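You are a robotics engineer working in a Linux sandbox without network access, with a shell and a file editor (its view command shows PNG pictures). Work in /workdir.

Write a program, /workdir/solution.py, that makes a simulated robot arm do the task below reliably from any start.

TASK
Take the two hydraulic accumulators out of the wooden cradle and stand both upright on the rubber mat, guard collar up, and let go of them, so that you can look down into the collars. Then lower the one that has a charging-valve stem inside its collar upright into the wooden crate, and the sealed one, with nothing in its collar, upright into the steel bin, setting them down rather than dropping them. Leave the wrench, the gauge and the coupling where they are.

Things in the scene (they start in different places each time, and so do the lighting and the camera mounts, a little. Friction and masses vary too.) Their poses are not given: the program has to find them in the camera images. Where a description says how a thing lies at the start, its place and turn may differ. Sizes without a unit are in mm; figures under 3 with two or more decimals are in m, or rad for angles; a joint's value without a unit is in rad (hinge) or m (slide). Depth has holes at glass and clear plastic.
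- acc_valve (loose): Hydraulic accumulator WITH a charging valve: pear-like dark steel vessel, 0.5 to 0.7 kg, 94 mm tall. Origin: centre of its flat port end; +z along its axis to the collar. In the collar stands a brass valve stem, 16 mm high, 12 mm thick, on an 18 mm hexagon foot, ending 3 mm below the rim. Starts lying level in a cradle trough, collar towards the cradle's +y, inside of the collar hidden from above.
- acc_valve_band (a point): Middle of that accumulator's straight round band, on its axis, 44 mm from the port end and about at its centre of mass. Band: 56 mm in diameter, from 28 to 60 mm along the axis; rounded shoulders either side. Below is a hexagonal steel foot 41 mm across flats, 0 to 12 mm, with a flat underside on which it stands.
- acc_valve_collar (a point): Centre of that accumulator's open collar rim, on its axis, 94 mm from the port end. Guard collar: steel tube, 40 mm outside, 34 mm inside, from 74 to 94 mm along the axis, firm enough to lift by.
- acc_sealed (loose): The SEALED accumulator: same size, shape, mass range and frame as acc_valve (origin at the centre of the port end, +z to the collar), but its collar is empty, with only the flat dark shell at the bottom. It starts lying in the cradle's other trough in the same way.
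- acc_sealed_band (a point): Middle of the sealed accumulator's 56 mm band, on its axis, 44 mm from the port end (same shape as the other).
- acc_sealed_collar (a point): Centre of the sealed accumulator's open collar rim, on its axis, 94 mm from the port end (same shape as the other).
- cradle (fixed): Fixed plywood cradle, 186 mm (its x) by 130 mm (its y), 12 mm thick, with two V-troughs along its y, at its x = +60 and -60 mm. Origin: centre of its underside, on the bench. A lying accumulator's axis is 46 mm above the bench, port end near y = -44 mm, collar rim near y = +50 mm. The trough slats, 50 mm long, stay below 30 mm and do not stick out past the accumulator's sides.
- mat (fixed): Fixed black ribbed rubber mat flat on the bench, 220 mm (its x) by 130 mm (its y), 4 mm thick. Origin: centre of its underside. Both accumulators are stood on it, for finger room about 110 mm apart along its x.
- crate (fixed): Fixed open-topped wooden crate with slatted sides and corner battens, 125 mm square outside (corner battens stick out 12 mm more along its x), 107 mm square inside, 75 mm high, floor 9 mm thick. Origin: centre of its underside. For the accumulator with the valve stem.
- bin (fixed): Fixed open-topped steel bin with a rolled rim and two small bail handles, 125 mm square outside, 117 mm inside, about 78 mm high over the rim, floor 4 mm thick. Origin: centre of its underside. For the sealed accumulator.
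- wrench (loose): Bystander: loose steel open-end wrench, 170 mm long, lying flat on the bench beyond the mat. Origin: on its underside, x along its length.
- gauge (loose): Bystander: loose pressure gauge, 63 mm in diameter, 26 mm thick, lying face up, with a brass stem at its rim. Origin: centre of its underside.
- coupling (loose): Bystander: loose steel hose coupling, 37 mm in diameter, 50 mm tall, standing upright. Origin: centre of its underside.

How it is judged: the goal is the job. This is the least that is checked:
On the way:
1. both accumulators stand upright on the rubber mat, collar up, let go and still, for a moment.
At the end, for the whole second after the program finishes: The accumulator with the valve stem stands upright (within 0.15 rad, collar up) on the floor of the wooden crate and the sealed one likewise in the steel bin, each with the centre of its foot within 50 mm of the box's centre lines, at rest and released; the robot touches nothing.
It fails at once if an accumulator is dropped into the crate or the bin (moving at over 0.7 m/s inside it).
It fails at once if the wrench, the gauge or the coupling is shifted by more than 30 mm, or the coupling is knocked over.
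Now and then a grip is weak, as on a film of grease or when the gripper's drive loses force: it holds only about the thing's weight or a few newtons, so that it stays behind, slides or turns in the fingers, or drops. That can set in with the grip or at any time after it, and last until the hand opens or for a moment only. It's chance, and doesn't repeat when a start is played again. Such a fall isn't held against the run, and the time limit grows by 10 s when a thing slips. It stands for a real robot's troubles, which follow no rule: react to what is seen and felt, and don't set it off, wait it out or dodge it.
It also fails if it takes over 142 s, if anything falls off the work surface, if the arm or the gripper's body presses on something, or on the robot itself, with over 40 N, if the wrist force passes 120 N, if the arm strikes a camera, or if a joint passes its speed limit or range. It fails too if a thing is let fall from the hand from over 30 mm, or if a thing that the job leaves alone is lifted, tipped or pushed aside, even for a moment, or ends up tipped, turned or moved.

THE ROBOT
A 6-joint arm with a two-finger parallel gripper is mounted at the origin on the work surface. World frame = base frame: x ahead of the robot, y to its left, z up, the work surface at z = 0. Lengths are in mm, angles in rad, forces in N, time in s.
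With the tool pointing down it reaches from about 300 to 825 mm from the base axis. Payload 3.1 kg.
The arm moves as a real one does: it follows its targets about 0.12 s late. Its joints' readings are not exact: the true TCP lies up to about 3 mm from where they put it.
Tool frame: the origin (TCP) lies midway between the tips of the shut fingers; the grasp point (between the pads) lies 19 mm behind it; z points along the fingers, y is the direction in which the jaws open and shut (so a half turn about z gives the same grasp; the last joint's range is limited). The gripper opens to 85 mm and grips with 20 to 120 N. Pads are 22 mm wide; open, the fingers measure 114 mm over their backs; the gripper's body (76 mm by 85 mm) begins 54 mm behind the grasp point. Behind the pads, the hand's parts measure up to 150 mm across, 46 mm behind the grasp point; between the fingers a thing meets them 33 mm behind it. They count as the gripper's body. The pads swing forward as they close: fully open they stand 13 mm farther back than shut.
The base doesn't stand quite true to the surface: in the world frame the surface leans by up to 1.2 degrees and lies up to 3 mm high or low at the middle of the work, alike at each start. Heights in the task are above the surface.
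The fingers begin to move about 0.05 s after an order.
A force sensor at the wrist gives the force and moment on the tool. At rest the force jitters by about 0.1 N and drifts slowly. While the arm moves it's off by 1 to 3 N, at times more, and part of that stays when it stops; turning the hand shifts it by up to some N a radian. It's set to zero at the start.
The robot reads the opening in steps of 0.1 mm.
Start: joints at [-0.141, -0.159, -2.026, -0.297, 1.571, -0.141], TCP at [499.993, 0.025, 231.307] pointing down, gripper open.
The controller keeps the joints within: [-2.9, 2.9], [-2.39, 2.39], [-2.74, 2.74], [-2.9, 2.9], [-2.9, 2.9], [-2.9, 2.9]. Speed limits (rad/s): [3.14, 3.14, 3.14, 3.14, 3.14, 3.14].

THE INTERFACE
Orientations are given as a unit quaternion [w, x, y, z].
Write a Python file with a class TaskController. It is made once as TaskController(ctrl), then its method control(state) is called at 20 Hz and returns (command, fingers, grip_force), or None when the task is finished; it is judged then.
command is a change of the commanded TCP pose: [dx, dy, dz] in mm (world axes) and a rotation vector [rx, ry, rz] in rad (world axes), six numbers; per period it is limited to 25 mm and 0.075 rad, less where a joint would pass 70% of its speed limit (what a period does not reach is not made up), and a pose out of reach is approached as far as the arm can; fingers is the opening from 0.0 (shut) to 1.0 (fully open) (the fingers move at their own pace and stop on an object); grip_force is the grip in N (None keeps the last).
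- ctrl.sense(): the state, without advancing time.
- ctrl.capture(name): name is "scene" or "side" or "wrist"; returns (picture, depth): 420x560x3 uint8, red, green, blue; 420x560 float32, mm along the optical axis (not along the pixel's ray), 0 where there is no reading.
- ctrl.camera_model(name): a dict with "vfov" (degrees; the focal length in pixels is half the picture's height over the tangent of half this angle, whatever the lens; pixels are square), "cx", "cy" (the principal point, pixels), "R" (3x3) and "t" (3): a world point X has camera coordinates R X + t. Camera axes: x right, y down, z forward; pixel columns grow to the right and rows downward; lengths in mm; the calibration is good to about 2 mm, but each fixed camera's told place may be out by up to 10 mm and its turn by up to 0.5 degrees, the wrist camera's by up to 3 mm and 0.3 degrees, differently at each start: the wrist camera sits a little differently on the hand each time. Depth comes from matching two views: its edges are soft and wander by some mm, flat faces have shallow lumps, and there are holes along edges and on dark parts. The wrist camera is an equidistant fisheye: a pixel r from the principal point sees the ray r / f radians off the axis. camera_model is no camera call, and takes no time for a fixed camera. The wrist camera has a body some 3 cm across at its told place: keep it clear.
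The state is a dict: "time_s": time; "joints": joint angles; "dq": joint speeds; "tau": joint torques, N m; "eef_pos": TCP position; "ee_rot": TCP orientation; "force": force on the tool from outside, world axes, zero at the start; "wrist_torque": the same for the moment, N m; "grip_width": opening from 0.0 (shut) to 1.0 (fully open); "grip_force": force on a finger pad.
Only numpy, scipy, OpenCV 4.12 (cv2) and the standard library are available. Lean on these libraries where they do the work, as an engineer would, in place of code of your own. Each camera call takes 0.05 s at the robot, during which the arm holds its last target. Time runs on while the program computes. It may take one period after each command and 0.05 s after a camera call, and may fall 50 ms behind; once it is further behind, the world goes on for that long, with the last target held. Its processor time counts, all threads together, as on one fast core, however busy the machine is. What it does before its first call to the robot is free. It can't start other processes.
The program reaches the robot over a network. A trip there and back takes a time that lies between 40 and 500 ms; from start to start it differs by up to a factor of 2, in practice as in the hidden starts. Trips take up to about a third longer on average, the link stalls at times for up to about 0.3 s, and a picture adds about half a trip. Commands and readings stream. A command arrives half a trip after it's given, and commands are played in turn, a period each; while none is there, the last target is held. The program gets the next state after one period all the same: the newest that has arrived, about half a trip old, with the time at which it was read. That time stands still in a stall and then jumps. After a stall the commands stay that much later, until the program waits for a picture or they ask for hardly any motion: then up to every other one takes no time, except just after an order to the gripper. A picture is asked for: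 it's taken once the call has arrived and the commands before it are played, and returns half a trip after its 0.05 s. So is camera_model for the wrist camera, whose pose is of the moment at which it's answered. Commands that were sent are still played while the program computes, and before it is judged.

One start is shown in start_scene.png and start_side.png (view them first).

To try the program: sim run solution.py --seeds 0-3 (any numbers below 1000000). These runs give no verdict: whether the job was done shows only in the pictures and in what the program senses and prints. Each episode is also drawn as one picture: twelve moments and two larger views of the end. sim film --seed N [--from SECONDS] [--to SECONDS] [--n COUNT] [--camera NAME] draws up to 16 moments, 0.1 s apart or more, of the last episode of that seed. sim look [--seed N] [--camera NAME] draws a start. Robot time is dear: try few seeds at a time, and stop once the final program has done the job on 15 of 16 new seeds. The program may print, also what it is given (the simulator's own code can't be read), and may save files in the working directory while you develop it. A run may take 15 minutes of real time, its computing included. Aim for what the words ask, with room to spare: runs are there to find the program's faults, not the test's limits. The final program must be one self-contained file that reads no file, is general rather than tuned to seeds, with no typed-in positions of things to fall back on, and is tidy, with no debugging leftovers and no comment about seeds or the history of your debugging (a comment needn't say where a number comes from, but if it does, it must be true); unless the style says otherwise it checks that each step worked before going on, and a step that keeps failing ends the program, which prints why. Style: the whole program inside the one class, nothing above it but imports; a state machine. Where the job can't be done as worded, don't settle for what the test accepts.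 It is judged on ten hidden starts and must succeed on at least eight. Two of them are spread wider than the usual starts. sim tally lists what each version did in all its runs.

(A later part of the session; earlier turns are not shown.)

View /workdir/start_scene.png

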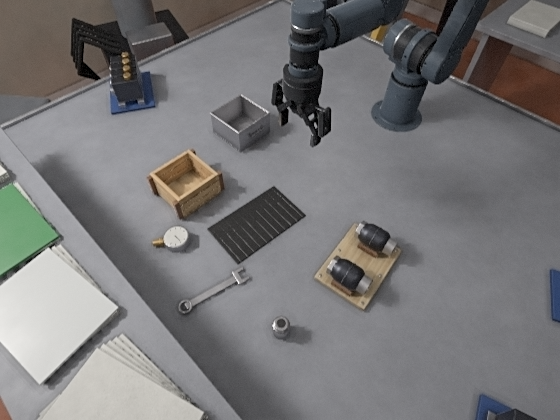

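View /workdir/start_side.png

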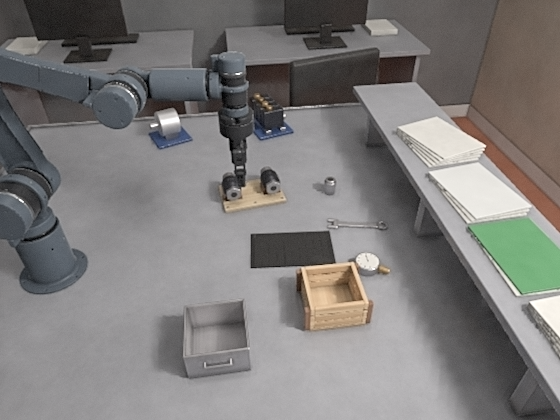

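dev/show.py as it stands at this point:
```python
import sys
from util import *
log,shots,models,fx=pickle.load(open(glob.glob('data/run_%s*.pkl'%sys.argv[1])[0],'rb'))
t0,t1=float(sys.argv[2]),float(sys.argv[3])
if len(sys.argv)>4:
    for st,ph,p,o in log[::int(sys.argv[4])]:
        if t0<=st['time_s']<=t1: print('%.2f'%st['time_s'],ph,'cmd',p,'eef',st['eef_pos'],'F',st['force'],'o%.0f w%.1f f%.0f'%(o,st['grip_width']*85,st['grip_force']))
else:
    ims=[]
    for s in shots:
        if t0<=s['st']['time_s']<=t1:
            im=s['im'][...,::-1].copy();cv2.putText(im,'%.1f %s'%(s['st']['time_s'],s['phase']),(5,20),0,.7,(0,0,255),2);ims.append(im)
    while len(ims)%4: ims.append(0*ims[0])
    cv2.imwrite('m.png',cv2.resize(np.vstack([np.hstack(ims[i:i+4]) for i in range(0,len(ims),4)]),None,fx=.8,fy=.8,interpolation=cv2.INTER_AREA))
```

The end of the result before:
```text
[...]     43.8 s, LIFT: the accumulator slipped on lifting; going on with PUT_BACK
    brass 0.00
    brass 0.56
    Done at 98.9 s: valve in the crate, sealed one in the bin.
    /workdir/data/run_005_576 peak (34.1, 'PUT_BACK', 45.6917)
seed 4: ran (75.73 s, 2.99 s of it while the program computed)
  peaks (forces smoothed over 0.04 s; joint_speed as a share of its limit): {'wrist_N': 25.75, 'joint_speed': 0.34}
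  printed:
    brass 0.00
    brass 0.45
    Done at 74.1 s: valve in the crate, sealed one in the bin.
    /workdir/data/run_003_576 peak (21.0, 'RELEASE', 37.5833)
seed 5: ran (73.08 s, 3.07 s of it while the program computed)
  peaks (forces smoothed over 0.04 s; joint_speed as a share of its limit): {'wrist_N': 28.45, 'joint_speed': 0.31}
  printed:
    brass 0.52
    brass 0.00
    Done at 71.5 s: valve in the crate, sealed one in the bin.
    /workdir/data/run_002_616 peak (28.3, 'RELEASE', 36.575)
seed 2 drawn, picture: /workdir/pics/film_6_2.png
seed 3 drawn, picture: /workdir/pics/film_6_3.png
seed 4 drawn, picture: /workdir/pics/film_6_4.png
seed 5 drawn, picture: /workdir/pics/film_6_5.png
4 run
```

```bash
cd /workdir; grep -v "fit n" data/run_005*.txt | head -75; grep -h ways data/run_00[2-5]*.txt; grep -h touch data/run_00[2-4]*.txt; python3 dev/show.py 005 12 16 1; python3 dev/show.py 005 41.8 46.5 1; python3 dev/show.py 005 0 50
```

View /workdir/m.png

```text
0.0 SURVEY   cpu 0.0
1.7 MAP w85.0 f0 [-0.05  0.01 -0.08] cpu 0.0
4.2 CHOOSE w85.0 f0 [ 0.09 -0.13 -0.21] cpu 0.9
4.5 LOCATE w85.0 f0 [-0.13 -0.06 -0.01] cpu 1.1
      ways [0.86, 1.79]
      ways [0.82, 1.68]
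      ways [1.26, 2.04]
      ways [1.03, 1.77]
6.8 CHOOSE w85.0 f0 [ 0.22 -0.1  -0.23] cpu 1.1
7.1 REACH w85.0 f0 [-0.03 -0.03 -0.16] cpu 1.4
   grasp (array([475.2 , 229.82,  39.17]), array([ 0.05, -0.64, -0.77]), np.float64(0.0), array([ 0.56,  0.44, -1.9 , -0.39,  0.97, -0.96]))
   grasp (array([477.93, 235.55,  39.45]), array([ 0.04, -0.64, -0.77]), np.float64(0.0), array([ 0.57,  0.45, -1.87, -0.36,  0.98, -0.94]))
10.4 GRIP w85.0 f0 [-0.29 -0.37 -0.22] cpu 1.4
12.9 LIFT w54.0 f76 [-7.53  1.94  5.88] cpu 1.5
   inhand (array([  6.59,   1.17, -11.75]), array([ 0.76, -0.  , -0.65])) exp [ -0.15   0.53 -15.74] [ 0.77  0.   -0.64]
14.0 PUT_BACK w53.7 f52 [-4.32 -1.62 -0.7 ] cpu 1.5
   touch True after 0.4
17.0 CHOOSE w83.3 f0 [ 0.22 -0.25 -0.1 ] cpu 1.6
17.1 LOCATE w83.3 f0 [-0.31  0.33  0.09] cpu 1.6
      ways [0.94, 1.86]
      ways [0.8, 1.71]
20.2 CHOOSE w85.0 f0 [-0.02  0.09 -0.03] cpu 1.6
20.4 REACH w85.0 f0 [-0.1   0.05 -0.09] cpu 1.8
   grasp (array([475.93, 235.96,  40.77]), array([ 0.05, -0.64, -0.77]), np.float64(0.0), array([ 0.57,  0.44, -1.88, -0.38,  0.97, -0.96]))
   grasp (array([478.29, 240.1 ,  39.39]), array([ 0.07, -0.63, -0.77]), np.float64(0.0), array([ 0.58,  0.45, -1.89, -0.41,  0.97, -0.99]))
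23.8 GRIP w85.0 f0 [ 0.04  0.03 -0.15] cpu 1.8
26.1 LIFT w54.0 f75 [-15.64   1.51  11.78] cpu 1.9
   inhand (array([  0.18,   0.98, -16.9 ]), array([ 0.76,  0.03, -0.65])) exp [  0.39   0.44 -16.22] [ 0.77 -0.01 -0.64]
27.3 CARRY w54.0 f74 [-0.38  0.22 -6.79] cpu 1.9
   place (array([629.9 ,  14.26,  43.77]), array([ 0.02,  0.77, -0.64]), 0, array([-0.37,  0.6 , -1.73, -0.37,  2.38, -2.07]))
   inhand (array([ -0.34,   1.2 , -17.01]), array([ 0.77,  0.02, -0.64])) exp [  0.39   0.44 -16.22] [ 0.77 -0.01 -0.64]
31.3 SET_DOWN w54.0 f75 [-0.24  0.29 -6.68] cpu 2.0
   touch True after 7.9
   inhand (array([ -0.22,   1.41, -17.09]), array([ 0.77,  0.01, -0.64])) exp [  0.39   0.44 -16.22] [ 0.77 -0.01 -0.64]
34.4 RELEASE w54.0 f76 [-7.13 -0.59 11.37] cpu 2.1
36.9 CHOOSE w83.9 f0 [-0.17  0.01 -0.04] cpu 2.2
36.9 REACH w83.9 f0 [-0.11 -0.09  0.04] cpu 2.2
   grasp (array([595.03, 241.16,  39.19]), array([ 0.05, -0.64, -0.77]), np.float64(0.0), array([ 0.49,  0.69, -1.52, -0.32,  0.95, -1.06]))
   grasp (array([597.74, 244.7 ,  39.74]), array([ 0.04, -0.64, -0.77]), np.float64(0.0), array([ 0.49,  0.7 , -1.49, -0.28,  0.95, -1.03]))
40.3 GRIP w85.0 f0 [ 0.09 -0.11 -0.1 ] cpu 2.3
42.6 LIFT w53.8 f77 [-13.68   1.51   9.62] cpu 2.3
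   inhand (array([  4.16,   0.94, -11.34]), array([ 0.77,  0.  , -0.64])) exp [ -0.75   0.68 -14.82] [ 0.77  0.01 -0.64]
43.8 PUT_BACK w53.2 f79 [-0.12 -0.06 -6.55] cpu 2.3
   touch True after 0.8
46.9 CHOOSE w83.2 f0 [ 0.17 -0.04 -0.22] cpu 2.4
46.9 LOCATE w83.2 f0 [-0.38 -0.4  -0.98] cpu 2.4
      ways [0.93, 1.81]
      ways [0.74, 1.69]
50.0 CHOOSE w85.0 f0 [0.01 0.01 0.14] cpu 2.4
50.3 REACH w85.0 f0 [-0.04 -0.    0.11] cpu 2.7
   grasp (array([595.39, 244.53,  40.83]), array([ 0.05, -0.64, -0.77]), np.float64(0.0), array([ 0.49,  0.69, -1.51, -0.31,  0.95, -1.05]))
   grasp (array([597.38, 246.87,  39.85]), array([ 0.04, -0.64, -0.77]), np.float64(0.0), array([ 0.49,  0.7 , -1.49, -0.28,  0.95, -1.03]))
53.5 GRIP w85.0 f0 [ 0.03 -0.03 -0.04] cpu 2.7
55.8 LIFT w54.0 f76 [-14.55   2.14  10.47] cpu 2.8
   inhand (array([  0.25,   0.81, -17.07]), array([ 0.77,  0.01, -0.64])) exp [  0.73   0.17 -16.58] [ 0.77 -0.   -0.64]
57.0 CARRY w54.0 f75 [ 0.02 -0.06 -6.38] cpu 2.8
   place (array([518.09,  14.3 ,  42.88]), array([ 0.02,  0.77, -0.64]), 0, array([-0.44,  0.35, -2.08, -0.4 ,  2.35, -2.18]))
   inhand (array([ -0.11,   1.28, -17.27]), array([ 0.77, -0.  , -0.64])) exp [  0.73   0.17 -16.58] [ 0.77 -0.   -0.64]
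61.0 SET_DOWN w54.0 f75 [ 0.06  0.18 -6.19] cpu 2.9
   touch True after 7.9
   inhand (array([  0.07,   1.15, -17.27]), array([ 0.77, -0.  , -0.64])) exp [  0.73   0.17 -16.58] [ 0.77 -0.   -0.64]
64.1 RELEASE w54.0 f76 [ 4.28 -1.02  5.35] cpu 2.9
66.6 CHOOSE w83.9 f0 [0.05 0.19 0.25] cpu 3.0
66.7 INSPECT w83.9 f0 [-0.07  0.2   0.3 ] cpu 3.1
   brass 0.0
   brass 0.5609467455621302
69.1 CHOOSE w85.0 f0 [ 0.27 -0.05  0.48] cpu 3.1
69.3 REACH w85.0 f0 [0.03 0.17 0.33] cpu 3.2
   grasp (array([519.6 ,   3.06,  81.99]), array([ 0.  ,  0.01, -1.  ]), 0.0, array([-0.13,  0.17, -2.2 , -0.79,  1.58, -2.23]))
   grasp (array([520.17,   3.9 ,  84.12]), array([ 0.  ,  0.01, -1.  ]), 0.0, array([-0.13,  0.16, -2.19, -0.79,  1.58, -2.23]))
70.9 GRIP w66.0 f0 [0.13 0.15 0.05] cpu 3.2
73.1 LIFT w37.4 f71 [-2.38  0.26  5.77] cpu 3.3
   inhand (array([ 0.65,  0.99, 31.43]), array([ 0.  ,  0.01, -1.  ])) exp [ 0.92  0.2  31.58] [-0. -0. -1.]
74.4 CARRY w37.4 f71 [-0.08  0.01 -6.3 ] cpu 3.3
   place (array([ 423.67, -221.25,   83.57]), array([ 0.  ,  0.01, -1.  ]), 0, array([-0.63,  0.05, -2.32, -0.8 ,  1.58, -1.69]))
      ways [0.87, 1.79]
      ways [0.69, 1.55]
      ways [1.4, 2.31]
      ways [1.11, 2.0]
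      ways [0.82, 1.65]
      ways [0.75, 1.57]
      ways [1.36, 2.26]
      ways [1.11, 1.92]
      ways [0.87, 1.64]
      ways [0.84, 1.59]
      ways [1.37, 2.1]
      ways [1.1, 1.73]
      ways [0.86, 1.79]
      ways [0.82, 1.68]
      ways [1.26, 2.04]
      ways [1.03, 1.77]
      ways [0.94, 1.86]
      ways [0.8, 1.71]
      ways [0.93, 1.81]
      ways [0.74, 1.69]
   touch True after 4.3
   touch True after 1.9
   touch True after 5.0
   touch True after 3.9
   touch True after 6.2
   touch True after 6.3
   touch True after 7.6
   touch True after 5.9
   touch True after 7.2
   touch True after 7.4
   touch True after 7.0
   touch True after 5.4
12.00 GRIP cmd [477.926 235.553  39.448] eef [477.207 242.404  46.907] F [ 0.026  0.251 -0.747] o26 w85.0 f0
12.05 GRIP cmd [477.926 235.553  39.448] eef [477.344 239.991  44.17 ] F [-0.212 -0.476 -0.683] o26 w85.0 f0
12.13 GRIP cmd [477.926 235.553  39.448] eef [477.482 236.997  40.85 ] F [ 0.262 -0.158 -0.159] o26 w85.0 f0
12.18 GRIP cmd [477.926 235.553  39.448] eef [477.549 235.936  39.722] F [-0.408 -0.521 -0.285] o26 w85.0 f0
12.28 GRIP cmd [477.926 235.553  39.448] eef [477.78  235.222  39.106] F [-0.264 -0.148 -0.069] o26 w85.0 f0
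12.33 GRIP cmd [477.926 235.553  39.448] eef [477.864 235.138  39.102] F [-0.123 -0.173 -0.167] o26 w85.0 f0
12.38 GRIP cmd [477.926 235.553  39.448] eef [477.877 235.098  39.083] F [-0.176 -0.05  -0.162] o26 w83.6 f0
12.43 GRIP cmd [477.926 235.553  39.448] eef [477.874 235.033  39.049] F [-0.198 -0.088 -0.271] o26 w77.3 f0
12.49 GRIP cmd [477.926 235.553  39.448] eef [477.841 234.961  39.006] F [-0.093 -0.118 -0.231] o26 w69.4 f0
12.54 GRIP cmd [477.926 235.553  39.448] eef [477.836 234.928  38.997] F [-0.206 -0.007 -0.202] o26 w62.4 f0
12.59 GRIP cmd [477.926 235.553  39.448] eef [477.375 235.094  38.762] F [-15.781   8.053   3.794] o26 w55.2 f15
12.64 GRIP cmd [477.926 235.553  39.448] eef [477.382 235.464  39.053] F [-11.08    2.96   13.186] o26 w54.0 f76
12.69 GRIP cmd [477.926 235.553  39.448] eef [477.376 235.434  39.085] F [-10.021   1.835   9.438] o26 w54.0 f76
12.74 GRIP cmd [477.926 235.553  39.448] eef [477.39  235.427  39.086] F [-11.497   2.364   9.605] o26 w54.0 f76
12.79 GRIP cmd [477.926 235.553  39.448] eef [477.376 235.433  38.986] F [-8.452  2.571  7.651] o26 w54.0 f76
12.84 GRIP cmd [477.926 235.553  39.448] eef [477.393 235.296  38.929] F [-7.87   2.054  5.816] o26 w54.0 f76
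12.86 LIFT cmd [477.926 235.553  39.866] eef [477.392 235.29   38.921] F [-7.534  1.937  5.88 ] o26 w54.0 f76
12.89 LIFT cmd [477.926 235.553  41.059] eef [477.387 235.294  38.921] F [-7.581  1.923  5.841] o26 w54.0 f76
12.94 LIFT cmd [477.926 235.553  42.843] eef [477.379 235.248  38.878] F [-5.693  1.637  3.477] o26 w54.1 f63
13.03 LIFT cmd [477.926 235.553  44.948] eef [477.378 235.144  38.787] F [-5.189  1.298  2.916] o26 w54.4 f52
13.07 LIFT cmd [477.926 235.553  47.053] eef [477.379 235.134  38.782] F [-5.518  1.392  2.769] o26 w54.4 f52
13.13 LIFT cmd [477.926 235.553  48.837] eef [477.378 235.136  38.786] F [-5.473  1.452  2.914] o26 w54.4 f52
13.18 LIFT cmd [477.926 235.553  50.029] eef [477.379 235.14   38.783] F [-5.381  1.392  2.946] o26 w54.4 f52
13.23 LIFT cmd [477.926 235.553  50.448] eef [477.384 235.138  38.786] F [-5.422  1.376  2.866] o26 w54.4 f52
13.28 LIFT cmd [477.926 235.553  50.448] eef [477.383 235.143  38.788] F [-5.458  1.367  2.952] o26 w54.4 f52
13.33 LIFT cmd [477.926 235.553  50.448] eef [477.384 235.142  38.79 ] F [-5.511  1.423  2.911] o26 w54.4 f52
13.38 LIFT cmd [477.926 235.553  50.448] eef [477.388 235.145  38.795] F [-5.373  1.438  3.01 ] o26 w54.4 f52
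13.43 LIFT cmd [477.926 235.553  50.448] eef [477.382 235.138  38.784] F [-5.523  1.493  2.934] o26 w54.4 f52
13.47 LIFT cmd [477.926 235.553  50.448] eef [477.331 235.06   38.806] F [-1.478  2.615  0.926] o26 w54.4 f52
13.51 PUT_BACK cmd [477.616 231.821  48.011] eef [477.158 234.406  38.935] F [ 4.608  1.831 -3.252] o26 w54.4 f51
14.13 PUT_BACK cmd [477.616 231.821  47.611] eef [477.516 233.378  49.11 ] F [-4.8   -1.956  0.031] o26 w53.7 f52
14.16 PUT_BACK cmd [477.616 231.821  47.211] eef [477.493 233.682  49.248] F [-4.779 -2.118  0.369] o26 w53.7 f52
14.21 PUT_BACK cmd [477.616 231.821  46.811] eef [477.463 234.242  49.497] F [-4.785 -2.4    0.688] o26 w53.5 f52
14.26 PUT_BACK cmd [477.616 231.821  46.411] eef [477.421 234.709  49.69 ] F [-4.749 -2.318  0.95 ] o26 w53.5 f52
14.33 PUT_BACK cmd [477.616 231.821  46.011] eef [477.394 235.166  49.914] F [-4.839 -2.479  1.589] o26 w53.5 f52
14.38 PUT_BACK cmd [477.616 231.821  45.611] eef [477.394 235.288  49.988] F [-4.946 -2.594  1.898] o26 w53.5 f52
14.44 PUT_BACK cmd [477.616 231.821  45.211] eef [477.388 235.296  50.005] F [-4.977 -2.646  1.758] o26 w53.5 f52
14.49 PUT_BACK cmd [477.616 231.821  44.811] eef [477.388 235.305  50.008] F [-4.887 -2.714  1.79 ] o26 w53.5 f52
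14.54 PUT_BACK cmd [477.616 231.821  44.411] eef [477.384 235.304  50.001] F [-4.969 -2.793  1.691] o26 w53.5 f52
14.58 PUT_BACK cmd [477.616 231.821  44.011] eef [477.384 235.301  50.002] F [-4.929 -2.759  1.747] o26 w53.5 f52
14.63 PUT_BACK cmd [477.616 231.821  43.611] eef [477.39  235.3    50.009] F [-4.952 -2.761  1.77 ] o26 w53.5 f52
14.68 PUT_BACK cmd [477.616 231.821  43.211] eef [477.394 235.305  50.014] F [-5.034 -2.823  1.758] o26 w53.5 f52
14.71 PUT_BACK cmd [477.616 231.821  42.811] eef [477.398 235.308  50.018] F [-4.979 -2.751  1.698] o26 w53.5 f52
14.76 PUT_BACK cmd [477.616 231.821  42.411] eef [477.391 235.31   50.014] F [-4.965 -2.792  1.696] o26 w53.5 f52
14.81 PUT_BACK cmd [477.616 231.821  42.011] eef [477.388 235.307  50.012] F [-4.979 -2.816  1.784] o26 w53.5 f52
14.86 PUT_BACK cmd [477.616 231.821  41.611] eef [477.406 235.324  50.011] F [-5.963 -3.321  2.494] o26 w53.5 f52
14.91 PUT_BACK cmd [477.616 231.821  41.211] eef [477.433 235.5    50.016] F [-7.338 -3.292  2.376] o26 w53.5 f52
14.93 PUT_BACK cmd [477.616 231.821  40.811] eef [477.424 235.643  50.02 ] F [-7.213 -3.275  2.091] o26 w53.5 f52
14.93 PUT_BACK cmd [477.616 231.821  40.411] eef [477.424 235.643  50.02 ] F [-7.213 -3.275  2.091] o26 w53.5 f52
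14.93 PUT_BACK cmd [477.616 231.821  40.011] eef [477.424 235.643  50.02 ] F [-7.213 -3.275  2.091] o26 w53.5 f52
15.15 PUT_BACK cmd [477.616 231.821  42.678] eef [477.257 238.778  50.836] F [-7.412 -3.216  6.397] o26 w53.4 f51
15.19 PUT_BACK cmd [477.616 231.821  45.345] eef [477.209 239.637  50.915] F [-6.718 -2.585  6.981] o26 w53.4 f51
15.23 PUT_BACK cmd [477.616 231.821  48.011] eef [477.236 239.87   50.849] F [-10.135  -2.226   9.49 ] o26 w53.4 f52
15.28 PUT_BACK cmd [477.616 231.821  48.011] eef [477.235 239.985  50.759] F [-9.86  -2.466  9.287] o83 w53.4 f53
15.34 PUT_BACK cmd [477.616 231.821  48.011] eef [477.233 240.07   50.682] F [-10.244  -2.248   9.581] o83 w53.4 f53
15.39 PUT_BACK cmd [477.616 231.821  48.011] eef [477.238 240.152  50.62 ] F [-10.507  -2.175   9.87 ] o83 w53.4 f53
15.44 PUT_BACK cmd [477.616 231.821  48.011] eef [477.242 240.299  50.456] F [-11.371  -2.135  10.296] o83 w53.4 f54
15.45 PUT_BACK cmd [477.616 231.821  48.011] eef [477.243 240.328  50.421] F [-11.544  -1.961  10.561] o83 w53.4 f55
15.49 PUT_BACK cmd [477.616 231.821  48.011] eef [477.246 240.483  50.217] F [-11.916  -1.674  10.74 ] o83 w53.4 f56
15.54 PUT_BACK cmd [477.616 231.821  48.011] eef [477.242 240.656  49.919] F [-12.335  -1.397  10.97 ] o83 w53.4 f58
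15.58 PUT_BACK cmd [477.616 231.821  48.011] eef [477.241 240.795  49.649] F [-12.981  -1.007  10.953] o83 w53.4 f59
15.61 PUT_BACK cmd [477.616 231.821  48.011] eef [477.245 240.868  49.481] F [-13.157  -0.972  10.998] o83 w53.4 f60
15.66 PUT_BACK cmd [477.616 231.821  48.011] eef [477.238 241.013  49.125] F [-13.288  -0.834  11.298] o83 w53.4 f62
15.71 PUT_BACK cmd [477.616 231.821  48.011] eef [477.229 241.124  48.784] F [-12.893  -0.249  10.805] o83 w53.4 f64
15.86 PUT_BACK cmd [477.616 231.821  48.011] eef [477.073 240.456  49.142] F [-0.771  1.162  0.263] o83 w53.7 f51
15.91 PUT_BACK cmd [477.616 231.821  48.011] eef [476.876 239.533  49.713] F [-0.947  0.143 -0.98 ] o83 w59.5 f0
15.96 PUT_BACK cmd [477.616 231.821  48.011] eef [476.741 239.107  49.994] F [ 0.077 -0.35  -0.03 ] o83 w66.6 f0
15.99 PUT_BACK cmd [477.616 231.821  48.011] eef [476.489 239.04   49.902] F [ 0.041 -0.316 -0.355] o83 w71.2 f0
41.80 GRIP cmd [597.743 244.705  39.735] eef [596.879 255.061  50.895] F [ 0.242 -0.689 -0.151] o26 w85.0 f0
41.83 GRIP cmd [597.743 244.705  39.735] eef [596.965 253.618  49.224] F [-0.053 -0.555 -0.2  ] o26 w85.0 f0
41.87 GRIP cmd [597.743 244.705  39.735] eef [597.094 251.357  46.65 ] F [ 0.036 -0.778 -0.543] o26 w85.0 f0
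41.92 GRIP cmd [597.743 244.705  39.735] eef [597.205 249.04   44.012] F [ 0.098 -0.379  0.221] o26 w85.0 f0
41.95 GRIP cmd [597.743 244.705  39.735] eef [597.263 247.777  42.564] F [ 0.331  0.147 -0.034] o26 w85.0 f0
41.98 GRIP cmd [597.743 244.705  39.735] eef [597.329 246.743  41.413] F [ 0.141 -0.204 -0.156] o26 w85.0 f0
42.03 GRIP cmd [597.743 244.705  39.735] eef [597.412 245.616  40.211] F [-0.052 -0.024 -0.098] o26 w85.0 f0
42.08 GRIP cmd [597.743 244.705  39.735] eef [597.529 244.998  39.661] F [-0.054 -0.292 -0.341] o26 w85.0 f0
42.17 GRIP cmd [597.743 244.705  39.735] eef [597.697 244.886  39.602] F [ 0.054 -0.007 -0.05 ] o26 w76.2 f0
42.25 GRIP cmd [597.743 244.705  39.735] eef [597.69  244.839  39.534] F [-0.046 -0.102 -0.087] o26 w64.8 f0
42.30 GRIP cmd [597.743 244.705  39.735] eef [597.666 244.828  39.511] F [-0.    -0.146  0.701] o26 w57.5 f1
42.35 GRIP cmd [597.743 244.705  39.735] eef [597.012 245.592  39.566] F [-13.339  -1.757   8.634] o26 w53.8 f77
42.40 GRIP cmd [597.743 244.705  39.735] eef [597.016 245.448  39.553] F [-14.237   2.885   9.232] o26 w53.8 f77
42.45 GRIP cmd [597.743 244.705  39.735] eef [596.995 245.498  39.542] F [-12.618   0.378   9.9  ] o26 w53.8 f77
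42.48 GRIP cmd [597.743 244.705  39.735] eef [597.011 245.466  39.55 ] F [-13.982   1.83    9.469] o26 w53.8 f77
42.48 GRIP cmd [597.743 244.705  39.735] eef [597.011 245.466  39.55 ] F [-13.982   1.83    9.469] o26 w53.8 f77
42.52 GRIP cmd [597.743 244.705  39.735] eef [596.995 245.496  39.534] F [-12.802   0.386  10.164] o26 w53.8 f77
42.58 LIFT cmd [597.743 244.705  40.154] eef [597.012 245.466  39.548] F [-13.679   1.514   9.62 ] o26 w53.8 f77
42.60 LIFT cmd [597.743 244.705  41.346] eef [596.996 245.496  39.541] F [-13.122   0.692  10.02 ] o26 w53.8 f77
42.65 LIFT cmd [597.743 244.705  43.13 ] eef [597.008 245.468  39.545] F [-13.642   1.592   9.722] o26 w53.8 f77
42.70 LIFT cmd [597.743 244.705  45.235] eef [597.001 245.485  39.541] F [-13.257   1.058  10.013] o26 w53.8 f77
42.77 LIFT cmd [597.743 244.705  47.34 ] eef [596.998 245.482  39.538] F [-13.236   1.025   9.866] o26 w53.8 f77
42.83 LIFT cmd [597.743 244.705  49.124] eef [597.003 245.478  39.535] F [-13.317   1.102   9.861] o26 w53.8 f77
42.91 LIFT cmd [597.743 244.705  50.317] eef [597.006 245.478  39.541] F [-13.336   1.12    9.809] o26 w53.8 f77
42.96 LIFT cmd [597.743 244.705  50.735] eef [597.006 245.479  39.537] F [-13.342   1.316   9.684] o26 w53.8 f77
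42.99 LIFT cmd [597.743 244.705  50.735] eef [597.002 245.482  39.543] F [-13.397   1.229   9.866] o26 w53.8 f77
43.03 LIFT cmd [597.743 244.705  50.735] eef [597.004 245.484  39.544] F [-13.441   1.189   9.794] o26 w53.8 f77
43.08 LIFT cmd [597.743 244.705  50.735] eef [597.013 245.477  39.552] F [-13.292   1.157   9.836] o26 w53.8 f77
43.17 LIFT cmd [597.743 244.705  50.735] eef [597.002 245.479  39.542] F [-13.346   1.087   9.84 ] o26 w53.8 f77
43.23 LIFT cmd [597.743 244.705  50.735] eef [596.988 245.459  39.555] F [-11.17    1.841   9.064] o26 w53.8 f77
43.29 PUT_BACK cmd [597.195 241.976  47.801] eef [596.72  244.67   39.545] F [1.546 2.657 0.016] o26 w53.8 f76
43.94 PUT_BACK cmd [597.195 241.976  47.401] eef [597.38  243.264  49.239] F [-0.079 -0.159 -6.54 ] o26 w53.2 f79
43.99 PUT_BACK cmd [597.195 241.976  47.001] eef [597.316 243.794  49.473] F [-0.314 -0.206 -6.476] o26 w53.2 f79
44.03 PUT_BACK cmd [597.195 241.976  46.601] eef [597.246 244.195  49.601] F [-0.112 -0.06  -6.554] o26 w53.2 f79
44.06 PUT_BACK cmd [597.195 241.976  46.201] eef [597.202 244.428  49.683] F [-0.161  0.164 -6.695] o26 w53.2 f79
44.11 PUT_BACK cmd [597.195 241.976  45.801] eef [597.115 244.871  49.81 ] F [ 0.022 -0.012 -6.626] o26 w53.2 f79
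44.16 PUT_BACK cmd [597.195 241.976  45.401] eef [597.028 245.285  49.928] F [-0.082  0.076 -6.492] o26 w53.2 f79
44.23 PUT_BACK cmd [597.195 241.976  45.001] eef [596.876 245.857  50.037] F [-0.142 -0.082 -6.583] o26 w53.2 f79
44.28 PUT_BACK cmd [597.195 241.976  44.601] eef [596.774 246.198  50.087] F [-0.043 -0.102 -6.61 ] o26 w53.2 f79
44.34 PUT_BACK cmd [597.195 241.976  44.201] eef [596.633 246.55   50.091] F [ 0.095  0.063 -6.455] o26 w53.2 f79
44.39 PUT_BACK cmd [597.195 241.976  43.801] eef [596.512 246.816  50.067] F [ 0.146  0.095 -6.483] o26 w53.2 f79
44.42 PUT_BACK cmd [597.195 241.976  43.401] eef [596.464 246.949  50.08 ] F [ 0.071 -0.035 -6.535] o26 w53.2 f79
44.45 PUT_BACK cmd [597.195 241.976  43.001] eef [596.397 247.117  50.087] F [-0.164 -0.146 -6.405] o26 w53.2 f79
44.50 PUT_BACK cmd [597.195 241.976  42.601] eef [596.309 247.334  50.088] F [-0.091  0.19  -6.561] o26 w53.2 f79
44.55 PUT_BACK cmd [597.195 241.976  42.201] eef [596.313 247.303  50.076] F [-0.332  0.088 -6.558] o26 w53.2 f79
44.60 PUT_BACK cmd [597.195 241.976  41.801] eef [596.378 247.17   50.088] F [ 0.029 -0.341 -6.484] o26 w53.2 f79
44.65 PUT_BACK cmd [597.195 241.976  41.401] eef [596.567 247.428  50.159] F [ 0.169 -0.017 -6.697] o26 w53.2 f79
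44.68 PUT_BACK cmd [597.195 241.976  41.001] eef [596.818 247.616  50.38 ] F [-0.302 -0.169 -6.84 ] o26 w53.2 f79
44.70 PUT_BACK cmd [597.195 241.976  40.601] eef [597.003 247.682  50.531] F [-0.172 -0.101 -6.681] o26 w53.2 f79
44.75 PUT_BACK cmd [597.195 241.976  40.201] eef [597.46  247.732  50.799] F [-0.112  0.108 -6.205] o26 w53.2 f79
44.80 PUT_BACK cmd [597.195 241.976  39.801] eef [597.854 247.487  50.78 ] F [ 0.187  0.095 -6.117] o26 w53.2 f79
44.95 PUT_BACK cmd [597.195 241.976  39.801] eef [598.306 246.261  48.373] F [-0.12  -0.334 -6.717] o26 w53.2 f79
45.00 PUT_BACK cmd [597.195 241.976  39.801] eef [598.384 245.963  47.709] F [-0.215  0.071 -6.63 ] o26 w53.2 f79
45.05 PUT_BACK cmd [597.195 241.976  39.801] eef [598.471 245.833  47.424] F [-4.015 -0.722 -2.256] o26 w53.2 f79
45.07 PUT_BACK cmd [597.195 241.976  39.801] eef [598.502 245.864  47.421] F [-5.193 -1.171 -1.291] o26 w53.2 f79
45.07 PUT_BACK cmd [597.195 241.976  39.801] eef [598.502 245.864  47.421] F [-5.193 -1.171 -1.291] o26 w53.2 f79
45.11 PUT_BACK cmd [597.195 241.976  42.318] eef [598.548 245.864  47.352] F [-8.652 -2.413  3.261] o26 w53.2 f79
45.16 PUT_BACK cmd [597.195 241.976  44.835] eef [598.587 245.871  47.314] F [-11.881  -2.926   6.11 ] o26 w53.2 f80
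45.28 PUT_BACK cmd [597.195 241.976  47.352] eef [598.672 245.888  47.24 ] F [-19.091  -5.05   12.862] o26 w53.2 f80
45.33 PUT_BACK cmd [597.195 241.976  47.352] eef [598.708 245.926  47.223] F [-21.743  -5.749  15.433] o83 w53.2 f80
45.34 PUT_BACK cmd [597.195 241.976  47.352] eef [598.703 245.932  47.211] F [-22.42   -5.947  15.933] o83 w53.2 f80
45.39 PUT_BACK cmd [597.195 241.976  47.352] eef [598.736 245.933  47.182] F [-24.884  -6.338  18.382] o83 w53.2 f81
45.44 PUT_BACK cmd [597.195 241.976  47.352] eef [598.765 245.96   47.187] F [-26.288  -6.46   19.196] o83 w53.2 f81
45.52 PUT_BACK cmd [597.195 241.976  47.352] eef [598.772 245.961  47.181] F [-27.029  -6.763  19.53 ] o83 w53.2 f81
45.58 PUT_BACK cmd [597.195 241.976  47.352] eef [598.774 245.972  47.188] F [-26.955  -6.89   19.676] o83 w53.2 f81
45.64 PUT_BACK cmd [597.195 241.976  47.352] eef [598.773 245.97   47.186] F [-27.064  -6.881  19.534] o83 w53.2 f81
45.69 PUT_BACK cmd [597.195 241.976  47.352] eef [598.773 245.961  47.178] F [-27.034  -6.804  19.618] o83 w53.2 f81
45.74 PUT_BACK cmd [597.195 241.976  47.352] eef [598.662 245.914  47.283] F [-16.127  -3.124  10.439] o83 w53.2 f80
45.79 PUT_BACK cmd [597.195 241.976  47.352] eef [598.968 245.308  46.887] F [-0.132  0.982 -1.564] o83 w59.2 f0
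45.84 PUT_BACK cmd [597.195 241.976  47.352] eef [599.316 244.838  47.486] F [0.424 0.437 0.452] o83 w66.1 f0
45.87 PUT_BACK cmd [597.195 241.976  47.352] eef [599.167 244.623  47.522] F [ 0.095 -0.217  0.641] o83 w69.7 f0
45.92 PUT_BACK cmd [597.195 241.976  47.352] eef [598.525 244.344  47.02 ] F [-0.449 -0.171 -0.341] o83 w76.4 f0
45.97 PUT_BACK cmd [597.181 242.259  47.693] eef [598.292 244.294  47.143] F [-0.199  0.154 -0.201] o83 w82.5 f0
46.05 PUT_BACK cmd [597.14  243.099  48.707] eef [598.341 244.344  48.145] F [0.146 0.019 0.206] o83 w83.2 f0
46.10 PUT_BACK cmd [597.073 244.474  50.367] eef [598.313 244.323  48.557] F [-0.331  0.003 -0.23 ] o83 w83.2 f0
46.14 PUT_BACK cmd [596.982 246.346  52.627] eef [598.318 244.334  48.881] F [-0.112 -0.093 -0.181] o83 w83.2 f0
46.19 PUT_BACK cmd [596.869 248.664  55.425] eef [598.33  244.339  49.219] F [ 0.019  0.046 -0.09 ] o83 w83.2 f0
46.24 PUT_BACK cmd [596.737 251.365  58.685] eef [598.339 244.336  49.484] F [-0.088  0.009  0.104] o83 w83.2 f0
46.28 PUT_BACK cmd [596.591 254.375  62.319] eef [598.329 244.341  49.637] F [-0.063 -0.078  0.01 ] o83 w83.2 f0
46.33 PUT_BACK cmd [596.433 257.612  66.227] eef [598.325 244.335  49.786] F [-0.059  0.084 -0.003] o83 w83.2 f0
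46.39 PUT_BACK cmd [596.268 260.988  70.302] eef [598.127 244.37   49.807] F [0.031 0.149 0.16 ] o83 w83.2 f0
46.44 PUT_BACK cmd [596.101 264.41   74.433] eef [597.65  244.256  49.738] F [-0.012 -0.001 -0.015] o83 w83.2 f0
46.49 PUT_BACK cmd [595.937 267.786  78.509] eef [596.946 244.011  49.698] F [-0.148 -0.089 -0.331] o83 w83.2 f0
```

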